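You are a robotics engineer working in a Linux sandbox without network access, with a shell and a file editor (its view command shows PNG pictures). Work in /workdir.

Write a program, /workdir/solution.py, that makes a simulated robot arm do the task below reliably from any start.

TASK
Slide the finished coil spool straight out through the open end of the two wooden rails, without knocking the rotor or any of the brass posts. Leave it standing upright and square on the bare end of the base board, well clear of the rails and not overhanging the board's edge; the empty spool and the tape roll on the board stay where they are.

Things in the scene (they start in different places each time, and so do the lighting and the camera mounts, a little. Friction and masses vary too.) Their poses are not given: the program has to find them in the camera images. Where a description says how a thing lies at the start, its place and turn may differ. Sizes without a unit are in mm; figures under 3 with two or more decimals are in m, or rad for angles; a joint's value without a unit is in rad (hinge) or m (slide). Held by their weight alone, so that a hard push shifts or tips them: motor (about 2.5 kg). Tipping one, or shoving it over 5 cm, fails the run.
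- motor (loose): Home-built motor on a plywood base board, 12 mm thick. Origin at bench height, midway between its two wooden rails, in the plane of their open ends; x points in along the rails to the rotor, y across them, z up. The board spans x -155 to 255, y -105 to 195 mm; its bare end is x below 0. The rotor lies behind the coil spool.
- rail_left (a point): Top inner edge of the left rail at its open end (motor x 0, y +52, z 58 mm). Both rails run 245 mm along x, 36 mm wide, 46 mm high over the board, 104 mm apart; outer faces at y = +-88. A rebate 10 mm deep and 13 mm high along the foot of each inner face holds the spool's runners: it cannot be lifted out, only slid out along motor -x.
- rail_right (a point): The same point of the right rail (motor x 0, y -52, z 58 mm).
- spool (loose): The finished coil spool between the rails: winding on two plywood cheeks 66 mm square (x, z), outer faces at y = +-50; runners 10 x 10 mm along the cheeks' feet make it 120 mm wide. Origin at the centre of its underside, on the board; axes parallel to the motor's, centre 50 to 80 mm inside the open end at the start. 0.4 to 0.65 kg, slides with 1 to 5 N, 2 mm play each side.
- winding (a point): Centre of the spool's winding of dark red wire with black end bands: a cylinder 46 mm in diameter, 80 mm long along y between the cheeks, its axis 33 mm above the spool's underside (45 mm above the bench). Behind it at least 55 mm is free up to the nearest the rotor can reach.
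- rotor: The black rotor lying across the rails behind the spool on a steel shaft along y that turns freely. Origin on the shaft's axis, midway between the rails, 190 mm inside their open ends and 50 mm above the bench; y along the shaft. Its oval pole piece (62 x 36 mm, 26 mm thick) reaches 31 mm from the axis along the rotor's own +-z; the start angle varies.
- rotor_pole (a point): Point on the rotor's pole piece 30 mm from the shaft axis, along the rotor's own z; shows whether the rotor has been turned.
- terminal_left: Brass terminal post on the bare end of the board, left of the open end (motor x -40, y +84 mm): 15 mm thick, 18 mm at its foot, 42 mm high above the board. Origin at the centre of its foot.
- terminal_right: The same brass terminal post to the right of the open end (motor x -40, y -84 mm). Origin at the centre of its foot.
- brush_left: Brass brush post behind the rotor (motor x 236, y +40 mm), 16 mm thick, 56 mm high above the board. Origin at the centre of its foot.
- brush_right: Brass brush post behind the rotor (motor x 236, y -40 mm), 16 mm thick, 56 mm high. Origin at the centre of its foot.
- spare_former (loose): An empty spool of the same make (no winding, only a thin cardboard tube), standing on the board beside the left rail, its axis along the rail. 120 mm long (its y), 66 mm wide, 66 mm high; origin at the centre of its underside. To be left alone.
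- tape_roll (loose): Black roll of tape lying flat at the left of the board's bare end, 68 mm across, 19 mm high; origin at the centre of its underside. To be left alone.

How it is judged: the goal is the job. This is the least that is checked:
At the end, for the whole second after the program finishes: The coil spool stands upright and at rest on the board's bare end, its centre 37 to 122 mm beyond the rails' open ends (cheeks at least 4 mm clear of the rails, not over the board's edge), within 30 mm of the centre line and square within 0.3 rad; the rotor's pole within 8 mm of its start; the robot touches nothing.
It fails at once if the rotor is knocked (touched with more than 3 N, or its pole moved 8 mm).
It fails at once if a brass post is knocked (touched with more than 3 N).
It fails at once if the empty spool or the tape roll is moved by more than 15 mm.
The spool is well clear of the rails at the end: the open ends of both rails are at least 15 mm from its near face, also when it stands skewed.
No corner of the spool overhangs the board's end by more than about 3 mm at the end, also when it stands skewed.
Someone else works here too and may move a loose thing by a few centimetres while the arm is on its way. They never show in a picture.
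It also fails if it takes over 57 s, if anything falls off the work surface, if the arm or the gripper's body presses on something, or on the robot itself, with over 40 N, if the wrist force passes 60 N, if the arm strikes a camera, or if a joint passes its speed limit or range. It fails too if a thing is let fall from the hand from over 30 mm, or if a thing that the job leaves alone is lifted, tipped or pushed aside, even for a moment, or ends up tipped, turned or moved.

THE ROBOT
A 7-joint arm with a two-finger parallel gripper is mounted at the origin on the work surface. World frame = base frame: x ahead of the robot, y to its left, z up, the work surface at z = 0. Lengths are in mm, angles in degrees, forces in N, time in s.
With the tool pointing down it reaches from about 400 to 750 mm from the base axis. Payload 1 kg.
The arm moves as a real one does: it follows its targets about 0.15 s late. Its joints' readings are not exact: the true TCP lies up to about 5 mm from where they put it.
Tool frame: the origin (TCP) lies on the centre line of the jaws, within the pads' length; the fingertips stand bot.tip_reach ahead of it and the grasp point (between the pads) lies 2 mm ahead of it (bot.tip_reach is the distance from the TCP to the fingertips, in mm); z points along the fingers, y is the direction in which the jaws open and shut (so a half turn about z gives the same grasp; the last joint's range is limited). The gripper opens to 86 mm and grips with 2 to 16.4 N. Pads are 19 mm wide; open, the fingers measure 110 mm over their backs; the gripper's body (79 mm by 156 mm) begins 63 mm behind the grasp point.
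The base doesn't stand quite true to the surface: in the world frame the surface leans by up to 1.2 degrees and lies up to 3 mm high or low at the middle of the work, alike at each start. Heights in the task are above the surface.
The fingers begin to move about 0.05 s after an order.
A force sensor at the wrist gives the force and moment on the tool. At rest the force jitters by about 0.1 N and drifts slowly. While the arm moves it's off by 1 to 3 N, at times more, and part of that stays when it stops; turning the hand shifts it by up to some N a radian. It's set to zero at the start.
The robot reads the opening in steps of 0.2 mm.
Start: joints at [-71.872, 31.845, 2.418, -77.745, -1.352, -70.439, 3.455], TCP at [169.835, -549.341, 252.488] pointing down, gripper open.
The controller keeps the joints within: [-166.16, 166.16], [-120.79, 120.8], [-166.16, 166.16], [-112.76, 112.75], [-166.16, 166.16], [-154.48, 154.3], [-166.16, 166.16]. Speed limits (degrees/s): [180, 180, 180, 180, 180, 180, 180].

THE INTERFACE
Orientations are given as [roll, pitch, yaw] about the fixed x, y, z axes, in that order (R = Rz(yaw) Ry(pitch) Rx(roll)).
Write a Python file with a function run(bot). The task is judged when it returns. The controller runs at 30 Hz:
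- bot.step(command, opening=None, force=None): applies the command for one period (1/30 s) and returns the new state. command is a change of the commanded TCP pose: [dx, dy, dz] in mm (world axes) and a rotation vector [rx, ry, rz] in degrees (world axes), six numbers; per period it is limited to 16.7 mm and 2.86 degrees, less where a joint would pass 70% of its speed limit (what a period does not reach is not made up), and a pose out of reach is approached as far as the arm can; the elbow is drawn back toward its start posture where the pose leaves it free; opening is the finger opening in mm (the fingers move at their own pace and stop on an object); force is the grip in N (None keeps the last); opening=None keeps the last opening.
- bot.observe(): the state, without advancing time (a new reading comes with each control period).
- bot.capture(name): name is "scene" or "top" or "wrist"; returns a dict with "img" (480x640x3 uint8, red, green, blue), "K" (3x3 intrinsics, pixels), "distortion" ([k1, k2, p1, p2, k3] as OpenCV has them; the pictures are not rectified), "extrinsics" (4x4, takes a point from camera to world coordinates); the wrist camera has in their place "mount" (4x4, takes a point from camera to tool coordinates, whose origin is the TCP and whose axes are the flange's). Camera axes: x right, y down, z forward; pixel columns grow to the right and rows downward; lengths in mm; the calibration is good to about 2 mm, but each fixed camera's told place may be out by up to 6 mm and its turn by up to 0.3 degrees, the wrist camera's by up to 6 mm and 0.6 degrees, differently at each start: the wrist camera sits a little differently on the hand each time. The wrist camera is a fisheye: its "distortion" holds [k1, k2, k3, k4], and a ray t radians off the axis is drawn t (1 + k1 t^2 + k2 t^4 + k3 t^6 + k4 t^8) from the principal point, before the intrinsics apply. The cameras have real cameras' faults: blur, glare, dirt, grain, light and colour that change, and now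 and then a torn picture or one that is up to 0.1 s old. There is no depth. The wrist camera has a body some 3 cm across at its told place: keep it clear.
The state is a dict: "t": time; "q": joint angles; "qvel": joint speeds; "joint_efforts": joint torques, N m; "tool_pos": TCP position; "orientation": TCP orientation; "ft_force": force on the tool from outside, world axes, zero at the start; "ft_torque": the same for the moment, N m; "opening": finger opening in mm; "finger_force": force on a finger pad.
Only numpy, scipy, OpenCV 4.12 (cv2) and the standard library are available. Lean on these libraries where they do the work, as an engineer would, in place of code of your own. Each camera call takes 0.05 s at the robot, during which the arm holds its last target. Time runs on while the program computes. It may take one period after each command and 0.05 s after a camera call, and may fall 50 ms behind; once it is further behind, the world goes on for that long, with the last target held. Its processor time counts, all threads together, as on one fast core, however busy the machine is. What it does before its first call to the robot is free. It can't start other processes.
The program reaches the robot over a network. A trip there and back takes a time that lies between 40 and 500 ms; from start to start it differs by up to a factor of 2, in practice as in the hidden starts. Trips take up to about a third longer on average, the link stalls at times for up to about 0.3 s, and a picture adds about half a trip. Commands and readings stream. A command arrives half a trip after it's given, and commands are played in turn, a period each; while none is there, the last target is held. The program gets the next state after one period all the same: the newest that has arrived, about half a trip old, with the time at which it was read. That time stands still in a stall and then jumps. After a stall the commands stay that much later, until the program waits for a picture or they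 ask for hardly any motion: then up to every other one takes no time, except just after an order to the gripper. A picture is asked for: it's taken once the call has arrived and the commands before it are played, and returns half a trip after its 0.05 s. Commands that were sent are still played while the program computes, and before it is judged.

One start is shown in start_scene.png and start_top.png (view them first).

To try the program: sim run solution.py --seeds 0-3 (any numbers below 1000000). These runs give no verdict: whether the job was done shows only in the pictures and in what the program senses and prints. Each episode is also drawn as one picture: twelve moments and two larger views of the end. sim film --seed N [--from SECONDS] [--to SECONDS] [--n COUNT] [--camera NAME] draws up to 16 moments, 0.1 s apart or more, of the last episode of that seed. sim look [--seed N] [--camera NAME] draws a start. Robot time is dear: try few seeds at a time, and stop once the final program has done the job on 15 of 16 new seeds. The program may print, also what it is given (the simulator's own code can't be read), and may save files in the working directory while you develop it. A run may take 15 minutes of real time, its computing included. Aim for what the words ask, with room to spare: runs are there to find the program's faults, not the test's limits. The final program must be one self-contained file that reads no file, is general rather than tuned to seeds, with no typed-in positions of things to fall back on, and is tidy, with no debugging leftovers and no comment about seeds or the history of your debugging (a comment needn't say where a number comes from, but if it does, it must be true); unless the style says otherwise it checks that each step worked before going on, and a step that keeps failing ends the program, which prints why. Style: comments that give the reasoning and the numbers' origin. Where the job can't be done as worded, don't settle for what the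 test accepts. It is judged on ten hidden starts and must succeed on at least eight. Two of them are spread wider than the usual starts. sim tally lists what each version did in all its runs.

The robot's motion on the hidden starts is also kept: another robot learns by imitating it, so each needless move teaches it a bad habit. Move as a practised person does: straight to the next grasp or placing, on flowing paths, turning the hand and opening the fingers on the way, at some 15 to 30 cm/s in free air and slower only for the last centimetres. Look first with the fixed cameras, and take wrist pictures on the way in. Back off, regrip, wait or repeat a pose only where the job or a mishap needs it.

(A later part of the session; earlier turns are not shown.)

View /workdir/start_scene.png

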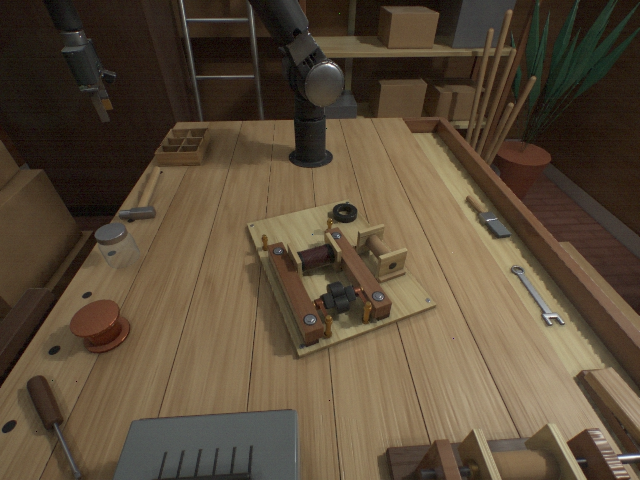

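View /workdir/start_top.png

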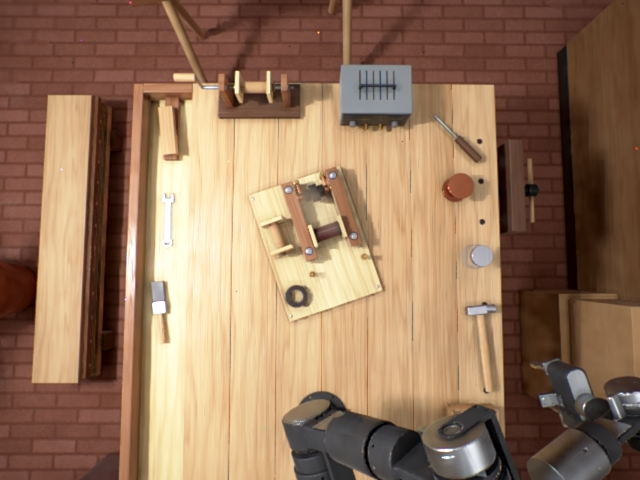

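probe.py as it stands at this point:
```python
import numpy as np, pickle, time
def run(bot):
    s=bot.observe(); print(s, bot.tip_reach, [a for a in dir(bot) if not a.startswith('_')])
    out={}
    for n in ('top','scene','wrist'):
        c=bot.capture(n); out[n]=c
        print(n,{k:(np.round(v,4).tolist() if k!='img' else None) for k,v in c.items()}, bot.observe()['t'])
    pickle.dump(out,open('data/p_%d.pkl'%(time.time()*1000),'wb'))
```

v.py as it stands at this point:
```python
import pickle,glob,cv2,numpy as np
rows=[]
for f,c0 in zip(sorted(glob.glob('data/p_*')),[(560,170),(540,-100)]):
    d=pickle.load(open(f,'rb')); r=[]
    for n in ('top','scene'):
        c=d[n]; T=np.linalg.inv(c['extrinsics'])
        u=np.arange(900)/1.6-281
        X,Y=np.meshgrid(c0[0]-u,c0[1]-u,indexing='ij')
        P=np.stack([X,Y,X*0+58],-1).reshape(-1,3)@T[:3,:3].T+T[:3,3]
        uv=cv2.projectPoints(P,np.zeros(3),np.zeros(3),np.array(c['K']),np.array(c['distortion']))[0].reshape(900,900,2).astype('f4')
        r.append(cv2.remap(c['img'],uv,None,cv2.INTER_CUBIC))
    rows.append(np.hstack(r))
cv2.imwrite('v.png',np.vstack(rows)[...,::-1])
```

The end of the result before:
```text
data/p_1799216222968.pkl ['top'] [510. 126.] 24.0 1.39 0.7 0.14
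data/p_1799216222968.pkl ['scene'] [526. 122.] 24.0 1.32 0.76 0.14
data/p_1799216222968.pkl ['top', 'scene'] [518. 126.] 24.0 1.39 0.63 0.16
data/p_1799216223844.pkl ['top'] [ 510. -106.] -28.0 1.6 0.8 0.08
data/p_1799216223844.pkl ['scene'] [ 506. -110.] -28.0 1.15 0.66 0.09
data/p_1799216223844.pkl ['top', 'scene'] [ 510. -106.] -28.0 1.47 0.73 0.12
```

```bash
cd /workdir; rm -f data/w_*; sed '/^if __name__/,$d' coarse.py > probe.py; cat >> probe.py <<'E'
import pickle,time
def pose(s):
    T=np.eye(4); T[:3,:3]=Rot.from_euler('xyz',s['orientation'],degrees=True).as_matrix(); T[:3,3]=s['tool_pos']; return T
def run(bot):
    out={n:bot.capture(n) for n in ('top','scene')}
    p,b,b2=coarse([View(out['top']),View(out['scene'])]); print(p,b,b2)
    s=bot.observe(); cur=[s['tool_pos'].copy(),Rot.from_euler('xyz',s['orientation'],degrees=True)]
    R1=Rot.from_euler('xyz',[np.pi,0,p[2]-np.pi/2])
    log=[]
    def go(g,T,polar):
        p0,R0=cur; n=int(T*30); rv=(R1*R0.inv()).as_rotvec()
        pol=lambda p:np.array([np.hypot(p[0],p[1]),np.arctan2(p[1],p[0]),p[2]])
        for i in range(1,n+1):
            u=i/n; u=u*u*(3-2*u)
            if polar:
                r,a,z=pol(p0)+(pol(g)-pol(p0))*u; q=np.array([r*np.cos(a),r*np.sin(a),z])
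            else: q=p0+(g-p0)*u
            R=Rot.from_rotvec(rv*u)*R0
            s=bot.step(np.r_[q-cur[0],(R*cur[1].inv()).as_rotvec(degrees=True)]); cur[:]=[q,R]; log.append((q,s))
    c=p[:2]+65*np.array([np.cos(p[2]),np.sin(p[2])])
    out['w']=[]
    for k,z in enumerate((200,115)):
        go(np.r_[c,z],3.5 if k==0 else .8,k==0)
        for i in range(8): s=bot.step(np.zeros(6)); log.append((cur[0],s))
        w=bot.capture('wrist'); s=bot.observe()
        for i in range(6): s2=bot.step(np.zeros(6)); log.append((cur[0],s2))
        print(s['t'],(s['tool_pos']-cur[0]).round(1),(s2['tool_pos']-cur[0]).round(1),(s2['orientation']-R1.as_euler('xyz',degrees=True)).round(2),s2['q'].round(),s2['ft_force'].round(1))
        out['w'].append((w,pose(s2)))
    out['scene2']=bot.capture('scene'); out['log']=log
    pickle.dump(out,open('data/w_%d.pkl'%(time.time()*1000),'wb'))
E
sim run probe.py --seeds 2-7
cat > v.py <<'E'
import pickle,glob,cv2,numpy as np
rows=[]
for f in sorted(glob.glob('data/w_*')):
    d=pickle.load(open(f,'rb'))
    rows.append(np.hstack([d['scene']['img'],d['scene2']['img'],d['w'][0][0]['img'],d['w'][1][0]['img']]))
cv2.imwrite('v.png',np.vstack(rows[:3])[...,::-1]);cv2.imwrite('v2.png',np.vstack(rows[3:])[...,::-1])
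E
python v.py
```

View /workdir/v.png

View /workdir/v2.png

```text
seed 2: ran (7.7 s)
  peaks (forces smoothed over 0.04 s; joint_speed as a share of its limit): {'wrist_N': 0.64, 'joint_speed': 0.24}
  printed:
    [ 4.98090681e+02 -6.61747612e+01 -4.18879020e-01] 1.5759091 0.74847686
    4.4 [-0.4 -4.7  3.5] [-0.2 -3.6  3.1] [ 3.5988e+02 -4.6000e-01 -1.4000e-01] [ -6.  34.  -1. -83.   0. -63. 106.] [-0.7 -0.6  0.2]
    5.9 [ 0.2 -3.5  3.3] [ 0.1 -3.5  3.2] [ 3.599e+02 -4.600e-01 -5.000e-02] [ -7.  40.  -1. -88.   0. -52. 107.] [-0.8 -0.8  0.2]
seed 3: ran (7.72 s, 0.06 s of it while the program computed)
  peaks (forces smoothed over 0.04 s; joint_speed as a share of its limit): {'wrist_N': 0.59, 'joint_speed': 0.19}
  printed:
    [ 4.83798404e+02 -6.05451680e+01  6.98131701e-02] 1.286324 0.61286277
    4.4167 [ 0.3 -4.2  3.2] [ 0.2 -3.9  3. ] [-0.12 -0.5  -0.05] [ -4.  32.   2. -87.  -2. -62.  84.] [-0.1 -0.3 -0. ]
    5.925 [ 0.5 -3.5  3.5] [ 0.3 -3.5  3.2] [-0.09 -0.49 -0.01] [ -4.  38.   0. -92.  -1. -50.  83.] [ 0.4 -0.2 -0.3]
seed 4: ran (7.97 s)
  peaks (forces smoothed over 0.04 s; joint_speed as a share of its limit): {'wrist_N': 0.83, 'joint_speed': 0.27}
  printed:
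    [ 5.62090681e+02  2.58252388e+01 -4.18879020e-01] 1.6425176 0.75813824
    4.6167 [ 0.5 -2.7  3.1] [ 0.6 -2.6  3. ] [ 3.5992e+02 -4.7000e-01  5.0000e-02] [  1.  40.   1. -71.  -1. -69. 117.] [0.  2.3 0.3]
    6.1583 [ 0.3 -3.6  3.4] [ 0.2 -4.   3.3] [ 3.5992e+02 -5.1000e-01 -5.0000e-02] [  1.  45.   2. -77.  -2. -58. 117.] [-0.3  2.3  0.2]
seed 5: ran (7.65 s, 0.06 s of it while the program computed)
  peaks (forces smoothed over 0.04 s; joint_speed as a share of its limit): {'wrist_N': 0.78, 'joint_speed': 0.24}
  printed:
    [ 4.86176919e+02  1.74691821e+01 -2.09439510e-01] 1.5258853 0.6901823
    4.4 [ 0.4 -4.3  3.4] [ 0.2 -4.   3.1] [-0.1  -0.49 -0.07] [  3.  32.  -0. -86.  -0. -62. 105.] [ 1.7 -0.   0.3]
    5.8833 [ 0.5 -3.5  3.4] [ 0.4 -3.5  3.4] [-0.07 -0.47 -0.03] [  3.  38.  -1. -92.  -0. -50. 105.] [ 1.9  0.1 -0. ]
seed 6: ran (7.57 s)
  peaks (forces smoothed over 0.04 s; joint_speed as a share of its limit): {'wrist_N': 1.36, 'joint_speed': 0.21}
  printed:
    [ 4.96692162e+02 -7.89512951e+01 -1.39626340e-01] 1.3174632 0.742764
    4.3667 [-0.  -4.6  3.3] [-0.1 -4.4  3.1] [-0.11 -0.53 -0.1 ] [ -7.  34.   1. -83.  -1. -63.  92.] [ 1.3 -1.2 -0.2]
    5.825 [ 0.3 -3.5  3.5] [ 0.2 -3.6  3.4] [-0.07 -0.49 -0.08] [ -7.  40.   0. -88.  -1. -52.  92.] [ 1.4 -0.9 -0. ]
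seed 7: ran (7.82 s)
  peaks (forces smoothed over 0.04 s; joint_speed as a share of its limit): {'wrist_N': 0.57, 'joint_speed': 0.24}
  printed:
    [ 4.84245442e+02 -3.42344239e+01 -2.79252680e-01] 1.6176131 0.7801191
    4.475 [ 0.3 -4.2  3.2] [ 0.1 -4.2  3.1] [ 3.5991e+02 -5.1000e-01 -1.0000e-01] [ -3.  32.  -1. -86.   0. -62. 103.] [ 0.4 -1.3  0.1]
    6.0 [ 0.6 -3.2  3.3] [ 0.5 -3.2  3.3] [ 3.5992e+02 -4.6000e-01  1.0000e-02] [ -2.  38.  -1. -91.   0. -50. 103.] [ 0.3 -1.2  0. ]
seed 2 drawn, picture: /workdir/pics/film_8_2.png
seed 3 drawn, picture: /workdir/pics/film_8_3.png
seed 4 drawn, picture: /workdir/pics/film_8_4.png
seed 5 drawn, picture: /workdir/pics/film_8_5.png
seed 6 drawn, picture: /workdir/pics/film_8_6.png
seed 7 drawn, picture: /workdir/pics/film_8_7.png
6 run
```

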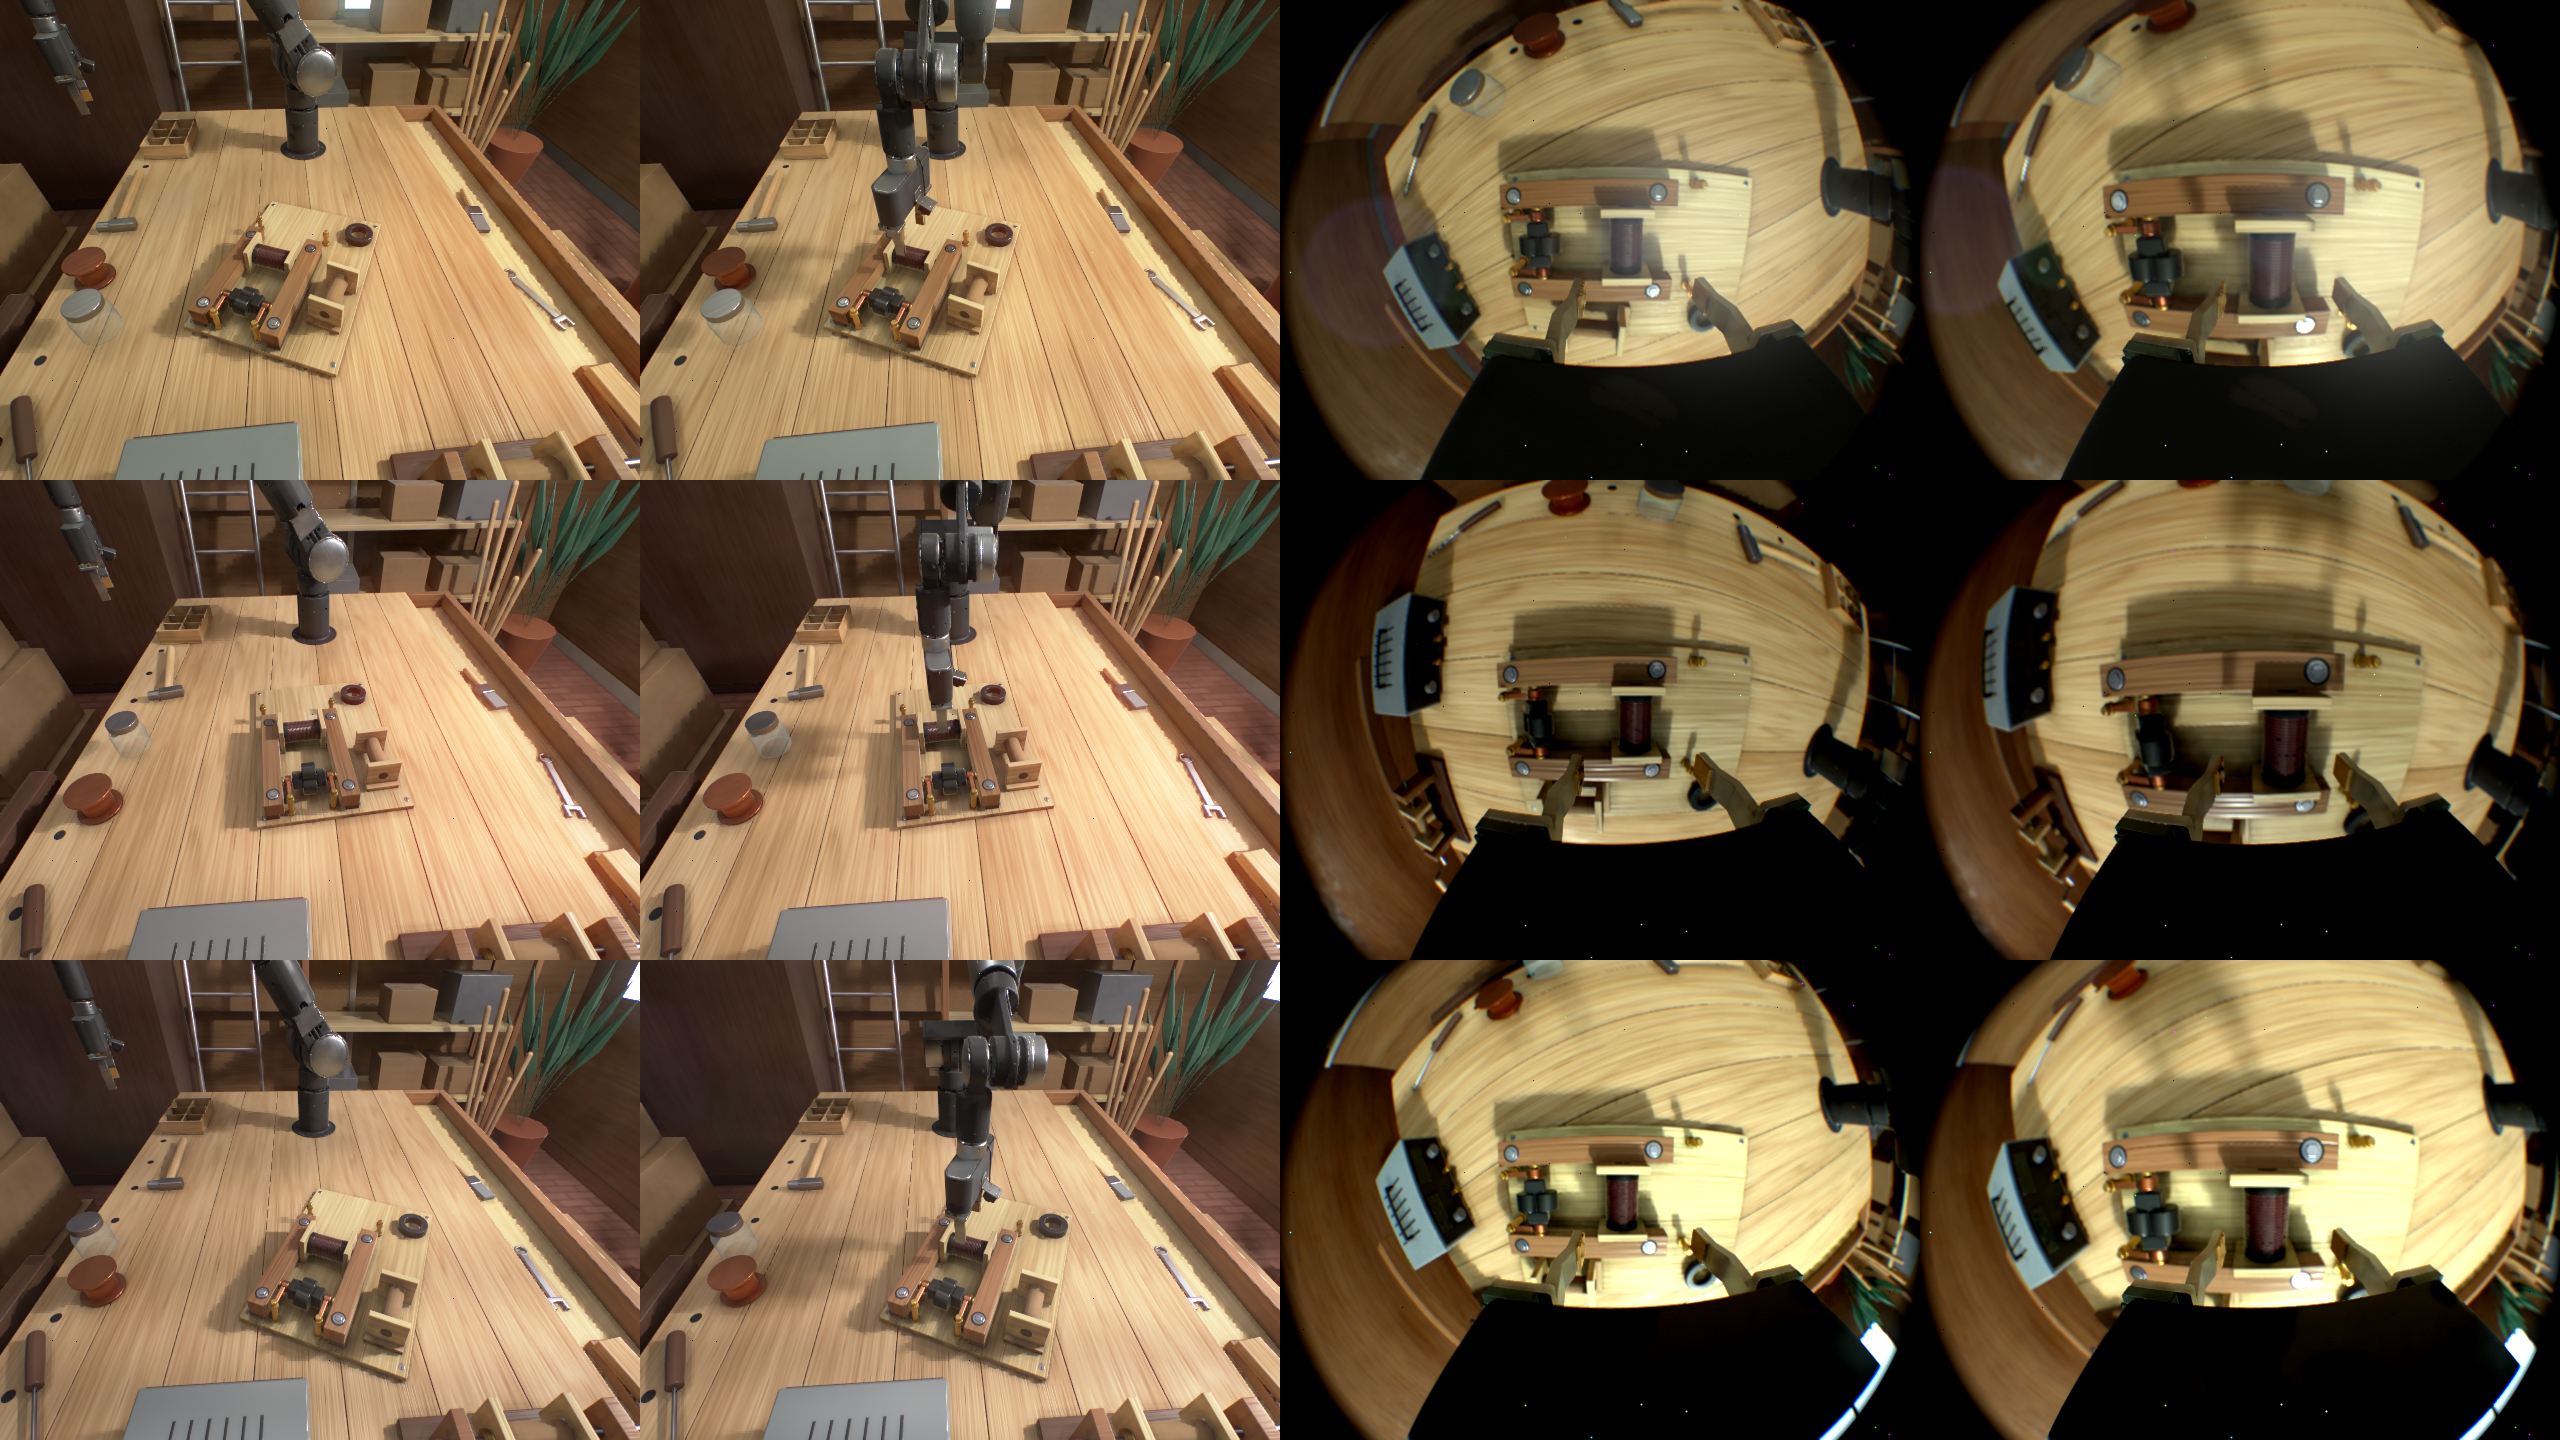

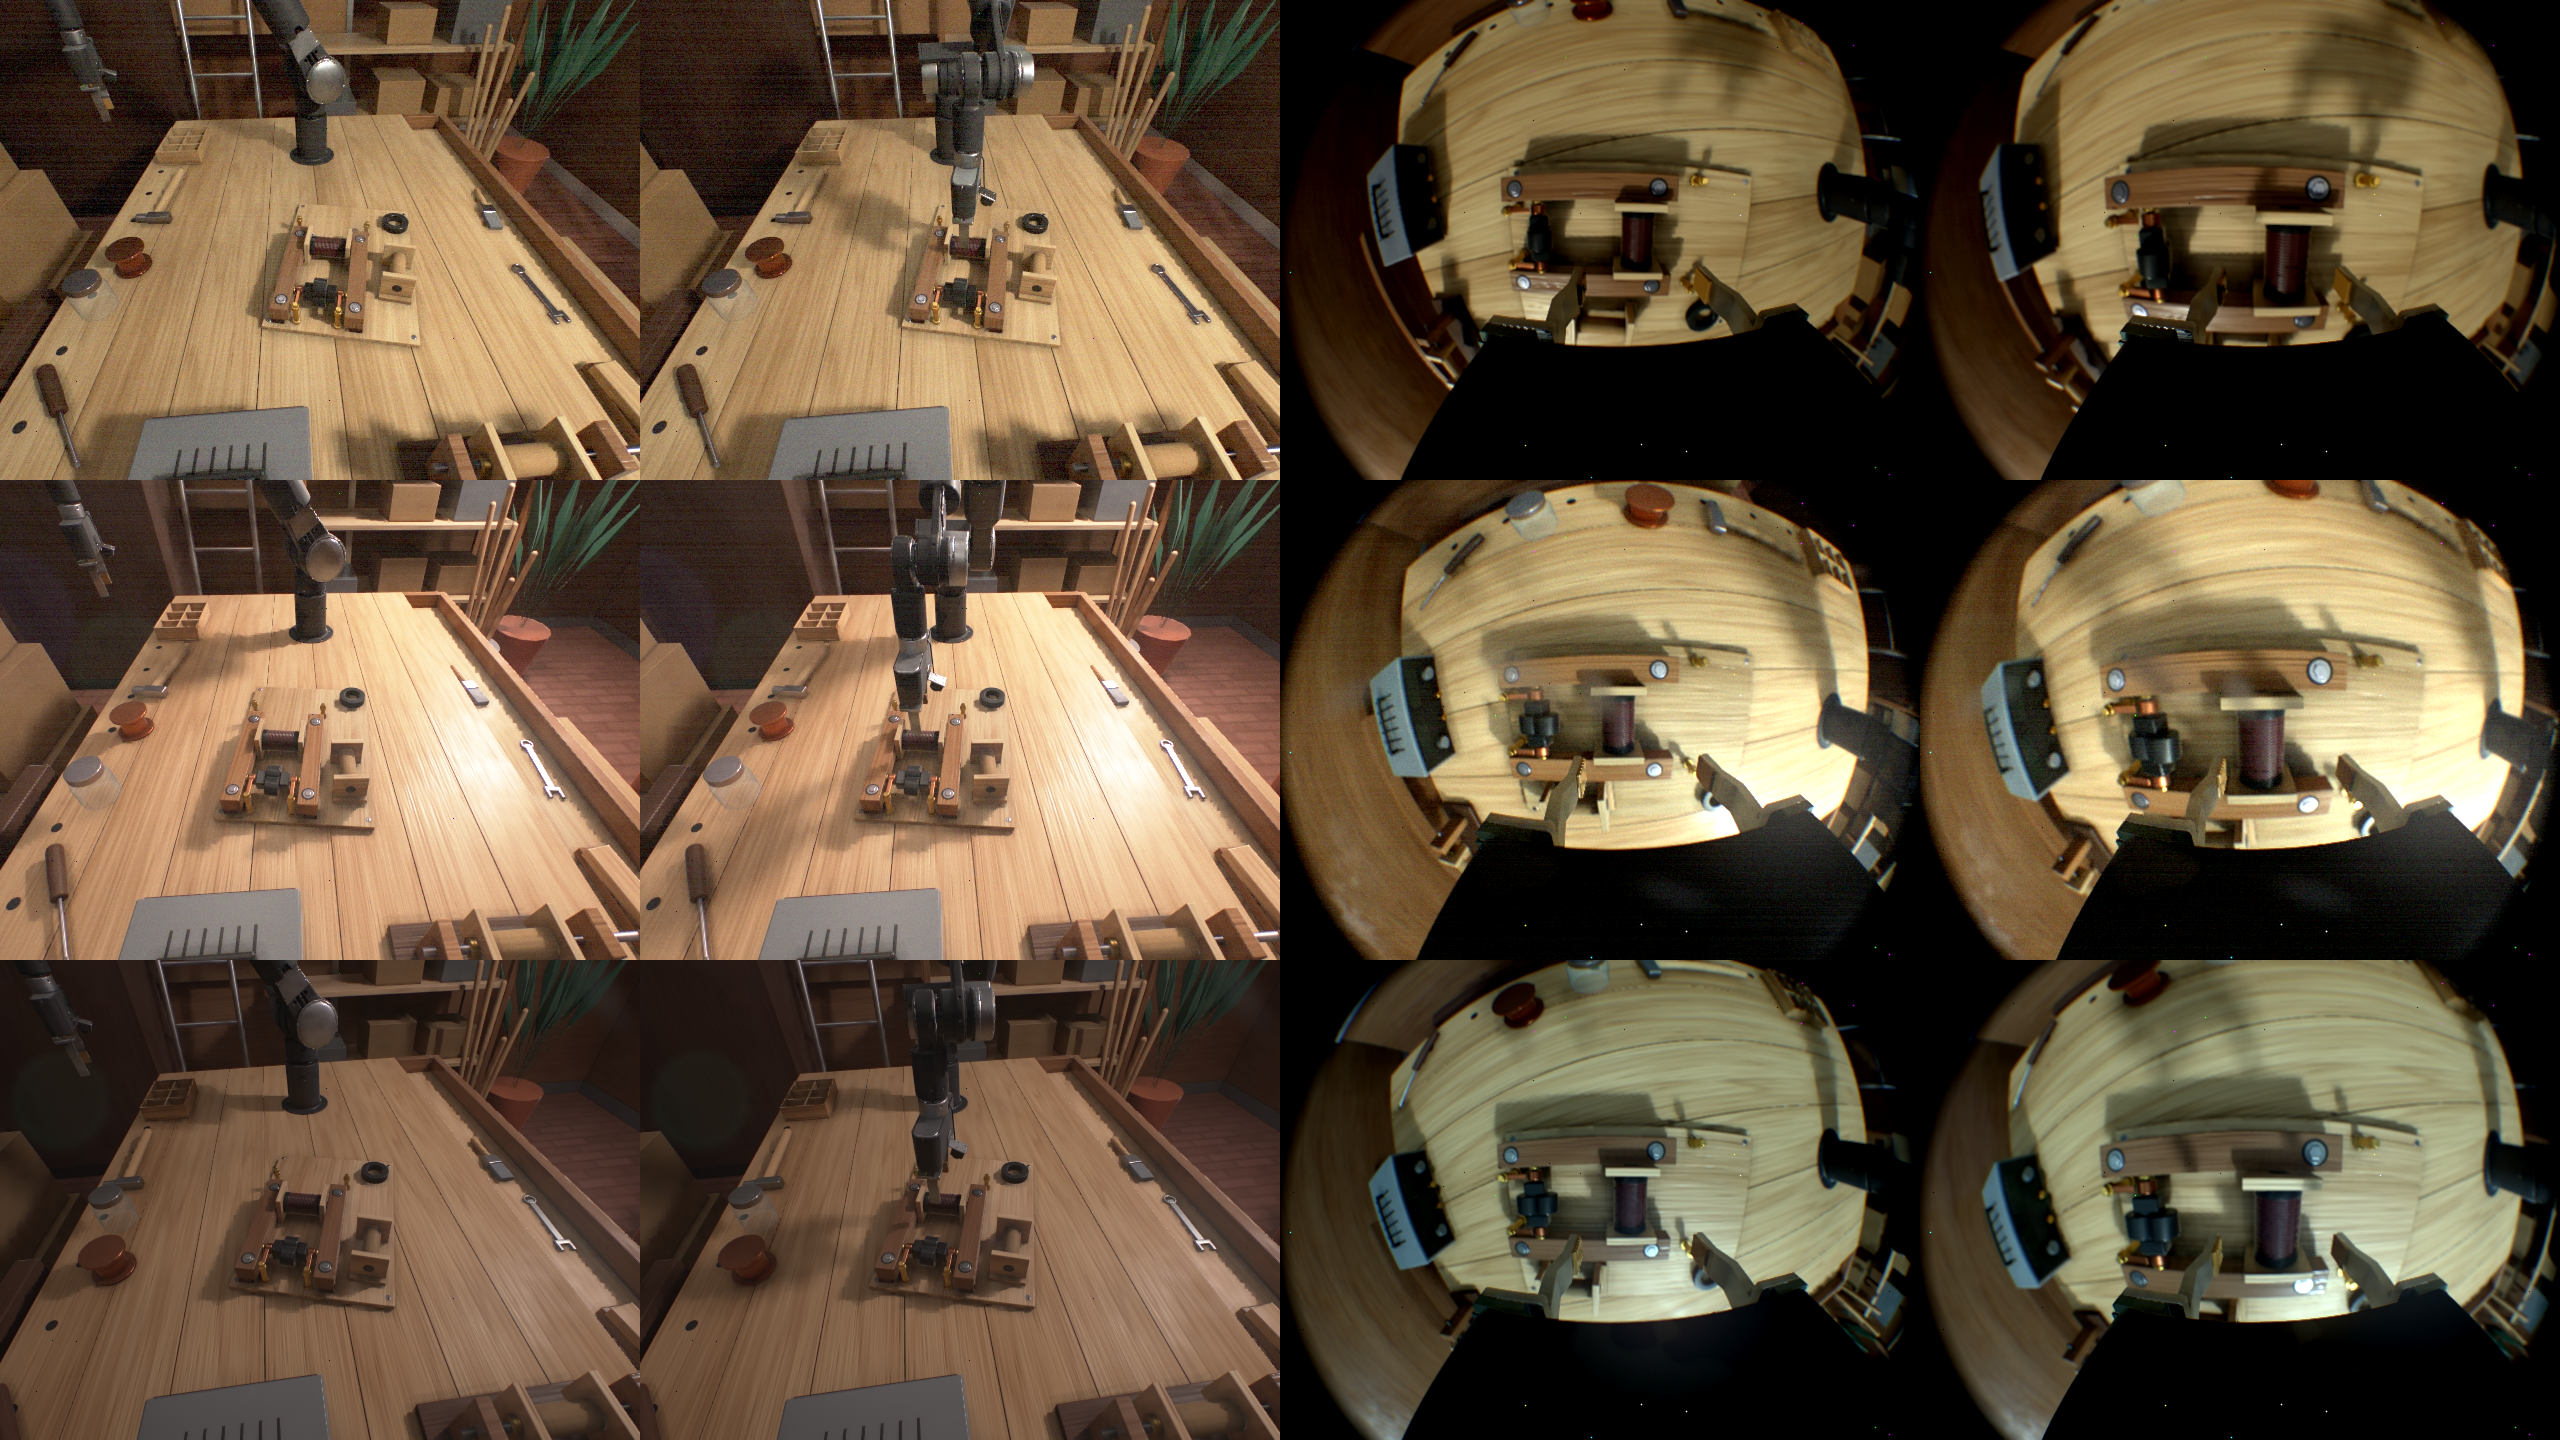

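```bash
cd /workdir; cat > v.py <<'E'
import pickle,glob,cv2,numpy as np
np.set_printoptions(suppress=True,precision=2,linewidth=160)
rows=[]
for f in sorted(glob.glob('data/w_*')):
    d=pickle.load(open(f,'rb'))
    rows.append(cv2.resize(d['w'][1][0]['img'][150:380,160:520],None,fx=2.6,fy=2.6,interpolation=cv2.INTER_CUBIC))
cv2.imwrite('v.png',np.vstack([np.hstack(rows[i:i+2]) for i in (0,2,4)])[...,::-1])
for q,s in d['log'][::4]: print(round(s['t'],2),q,s['tool_pos']-q,s['ft_force'],s['orientation'])
E
python v.py
```

View /workdir/v.png

```text
0.48 [ 169.79 -545.77  249.52] [-0.15 -0.04 -0.03] [-0.01 -0.02  0.14] [-179.89    0.49  -72.8 ]
0.61 [ 173.79 -544.36  249.21] [-4.02 -1.43  0.31] [ 0.09  0.12 -0.05] [-179.88    0.48  -72.79]
0.75 [ 182.73 -541.09  248.5 ] [-12.92  -4.68   1.02] [0.14 0.16 0.28] [-179.88    0.48  -72.79]
0.88 [ 196.12 -535.87  247.44] [-24.43  -9.28   2.08] [-0.53  0.41 -0.31] [-179.92    0.49  -73.17]
1.01 [ 213.37 -528.56  246.06] [-31.77 -14.68   3.9 ] [-0.25 -1.02  0.14] [-179.89    0.28  -73.48]
1.15 [ 233.9  -518.98  244.38] [-37.88 -20.19   5.5 ] [ 0.56  0.61 -0.71] [-179.91    0.09  -74.13]
1.27 [ 257.06 -506.92  242.45] [-45.06 -27.36   7.64] [0.37 0.14 0.04] [-179.93   -0.16  -74.96]
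1.42 [ 282.2  -492.24  240.28] [-48.41 -33.53   9.26] [-0.21 -0.84 -0.63] [-179.93   -0.38  -76.08]
1.54 [ 308.65 -474.84  237.93] [-53.77 -39.93   9.58] [-0.27 -1.38  0.56] [-179.97   -0.36  -77.24]
1.68 [ 335.72 -454.69  235.42] [-56.11 -46.05  10.  ] [-1.38 -1.62  0.47] [180.    -0.39 -78.62]
1.82 [ 362.76 -431.87  232.77] [-55.36 -51.04  10.34] [ 0.13 -1.35  1.02] [179.97  -0.45 -80.24]
1.94 [ 389.14 -406.55  230.04] [-56.33 -57.78  10.78] [ 1.35  0.26 -1.65] [179.99  -0.47 -81.79]
2.08 [ 414.3  -379.01  227.24] [-54.19 -62.89  11.08] [ 1.26 -0.68 -0.07] [-179.97   -0.5   -83.52]
2.22 [ 437.76 -349.61  224.41] [-49.3  -65.67  11.16] [-0.6  -0.8  -0.59] [-179.93   -0.52  -85.45]
2.34 [ 459.11 -318.83  221.59] [-46.71 -70.88  11.6 ] [ 0.23 -0.11  0.05] [-179.88   -0.55  -87.19]
2.48 [ 478.07 -287.19  218.8 ] [-40.31 -71.45  11.69] [ 1.63 -0.14  0.38] [-179.83   -0.57  -89.19]
2.62 [ 494.47 -255.26  216.09] [-34.88 -72.59  11.94] [ 0.83 -1.19  0.25] [-179.77   -0.59  -91.06]
2.75 [ 508.25 -223.68  213.48] [-29.22 -72.43  12.17] [ 2.   -1.24 -0.  ] [-179.71   -0.6   -92.91]
2.88 [ 519.46 -193.07  211.  ] [-24.5  -72.94  12.46] [ 0.21 -0.91 -0.57] [-179.64   -0.6   -94.61]
3.01 [ 528.25 -164.04  208.69] [-18.85 -70.08  12.63] [ 0.43 -1.87 -0.18] [-179.57   -0.59  -96.36]
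3.15 [ 534.86 -137.21  206.58] [-13.02 -63.95  12.56] [ 1.38 -1.6  -0.18] [-179.51   -0.57  -98.13]
3.27 [ 539.6  -113.15  204.71] [ -9.04 -60.34  12.72] [ 1.15 -1.99 -0.25] [-179.45   -0.55  -99.58]
3.42 [542.8  -92.39 203.1 ] [ -4.74 -51.95  12.54] [-0.2  -0.68  0.6 ] [-179.39   -0.51 -101.08]
3.55 [544.82 -75.45 201.79] [ -1.71 -44.24  12.34] [ 0.28 -0.09 -0.12] [-179.34   -0.48 -102.34]
3.68 [545.98 -62.8  200.82] [  0.57 -35.5   12.04] [ 0.5  -1.2   0.34] [-179.3    -0.44 -103.43]
3.8 [546.56 -54.88 200.21] [  1.97 -27.77  11.69] [ 0.51 -0.97 -0.22] [-179.28   -0.41 -104.21]
3.95 [546.73 -52.15 200.  ] [  2.67 -15.23  10.16] [ 0.36 -1.59  0.57] [-179.36   -0.37 -105.06]
4.08 [546.73 -52.15 200.  ] [ 1.32 -7.37  6.07] [ 0.12 -0.95 -0.34] [-179.79   -0.43 -105.63]
4.22 [546.73 -52.15 200.  ] [ 0.86 -4.22  4.22] [ 0.2  -1.71 -0.27] [-179.97   -0.47 -105.89]
4.6 [546.73 -52.15 200.  ] [ 0.14 -4.31  3.14] [ 0.45 -1.3   0.05] [ 179.91   -0.51 -106.11]
4.74 [546.73 -52.15 198.33] [ 0.04 -4.32  4.74] [ 0.43 -1.1  -0.03] [ 179.9    -0.51 -106.11]
4.88 [546.73 -52.15 186.72] [ 0.   -4.22 16.27] [ 0.29 -1.11  0.18] [ 179.89   -0.51 -106.12]
5.0 [546.73 -52.15 168.03] [ 0.57 -4.4  33.36] [ 0.52 -1.17  1.27] [-179.96   -0.5  -106.13]
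5.13 [546.73 -52.15 146.97] [ 0.45 -4.39 43.56] [ 0.04 -1.72  0.27] [ 179.99   -0.51 -106.13]
5.28 [546.73 -52.15 128.28] [ 0.06 -4.41 43.57] [ 0.39 -1.77 -0.1 ] [ 179.87   -0.55 -106.11]
5.4 [546.73 -52.15 116.67] [ 0.2  -4.51 36.57] [ 0.71 -1.54 -0.48] [ 179.85   -0.57 -106.1 ]
5.53 [546.73 -52.15 115.  ] [-0.15 -3.92 19.16] [ 0.04 -0.99  0.66] [ 179.75   -0.55 -106.09]
5.67 [546.73 -52.15 115.  ] [-0.41 -3.48  6.59] [ 0.75 -1.73 -0.84] [ 179.7    -0.52 -106.09]
6.07 [546.73 -52.15 115.  ] [ 0.54 -3.21  3.32] [ 0.33 -1.21  0.2 ] [ 179.93   -0.46 -106.  ]
6.19 [546.73 -52.15 115.  ] [ 0.47 -3.18  3.27] [ 0.33 -1.19  0.02] [ 179.92   -0.46 -105.99]
```

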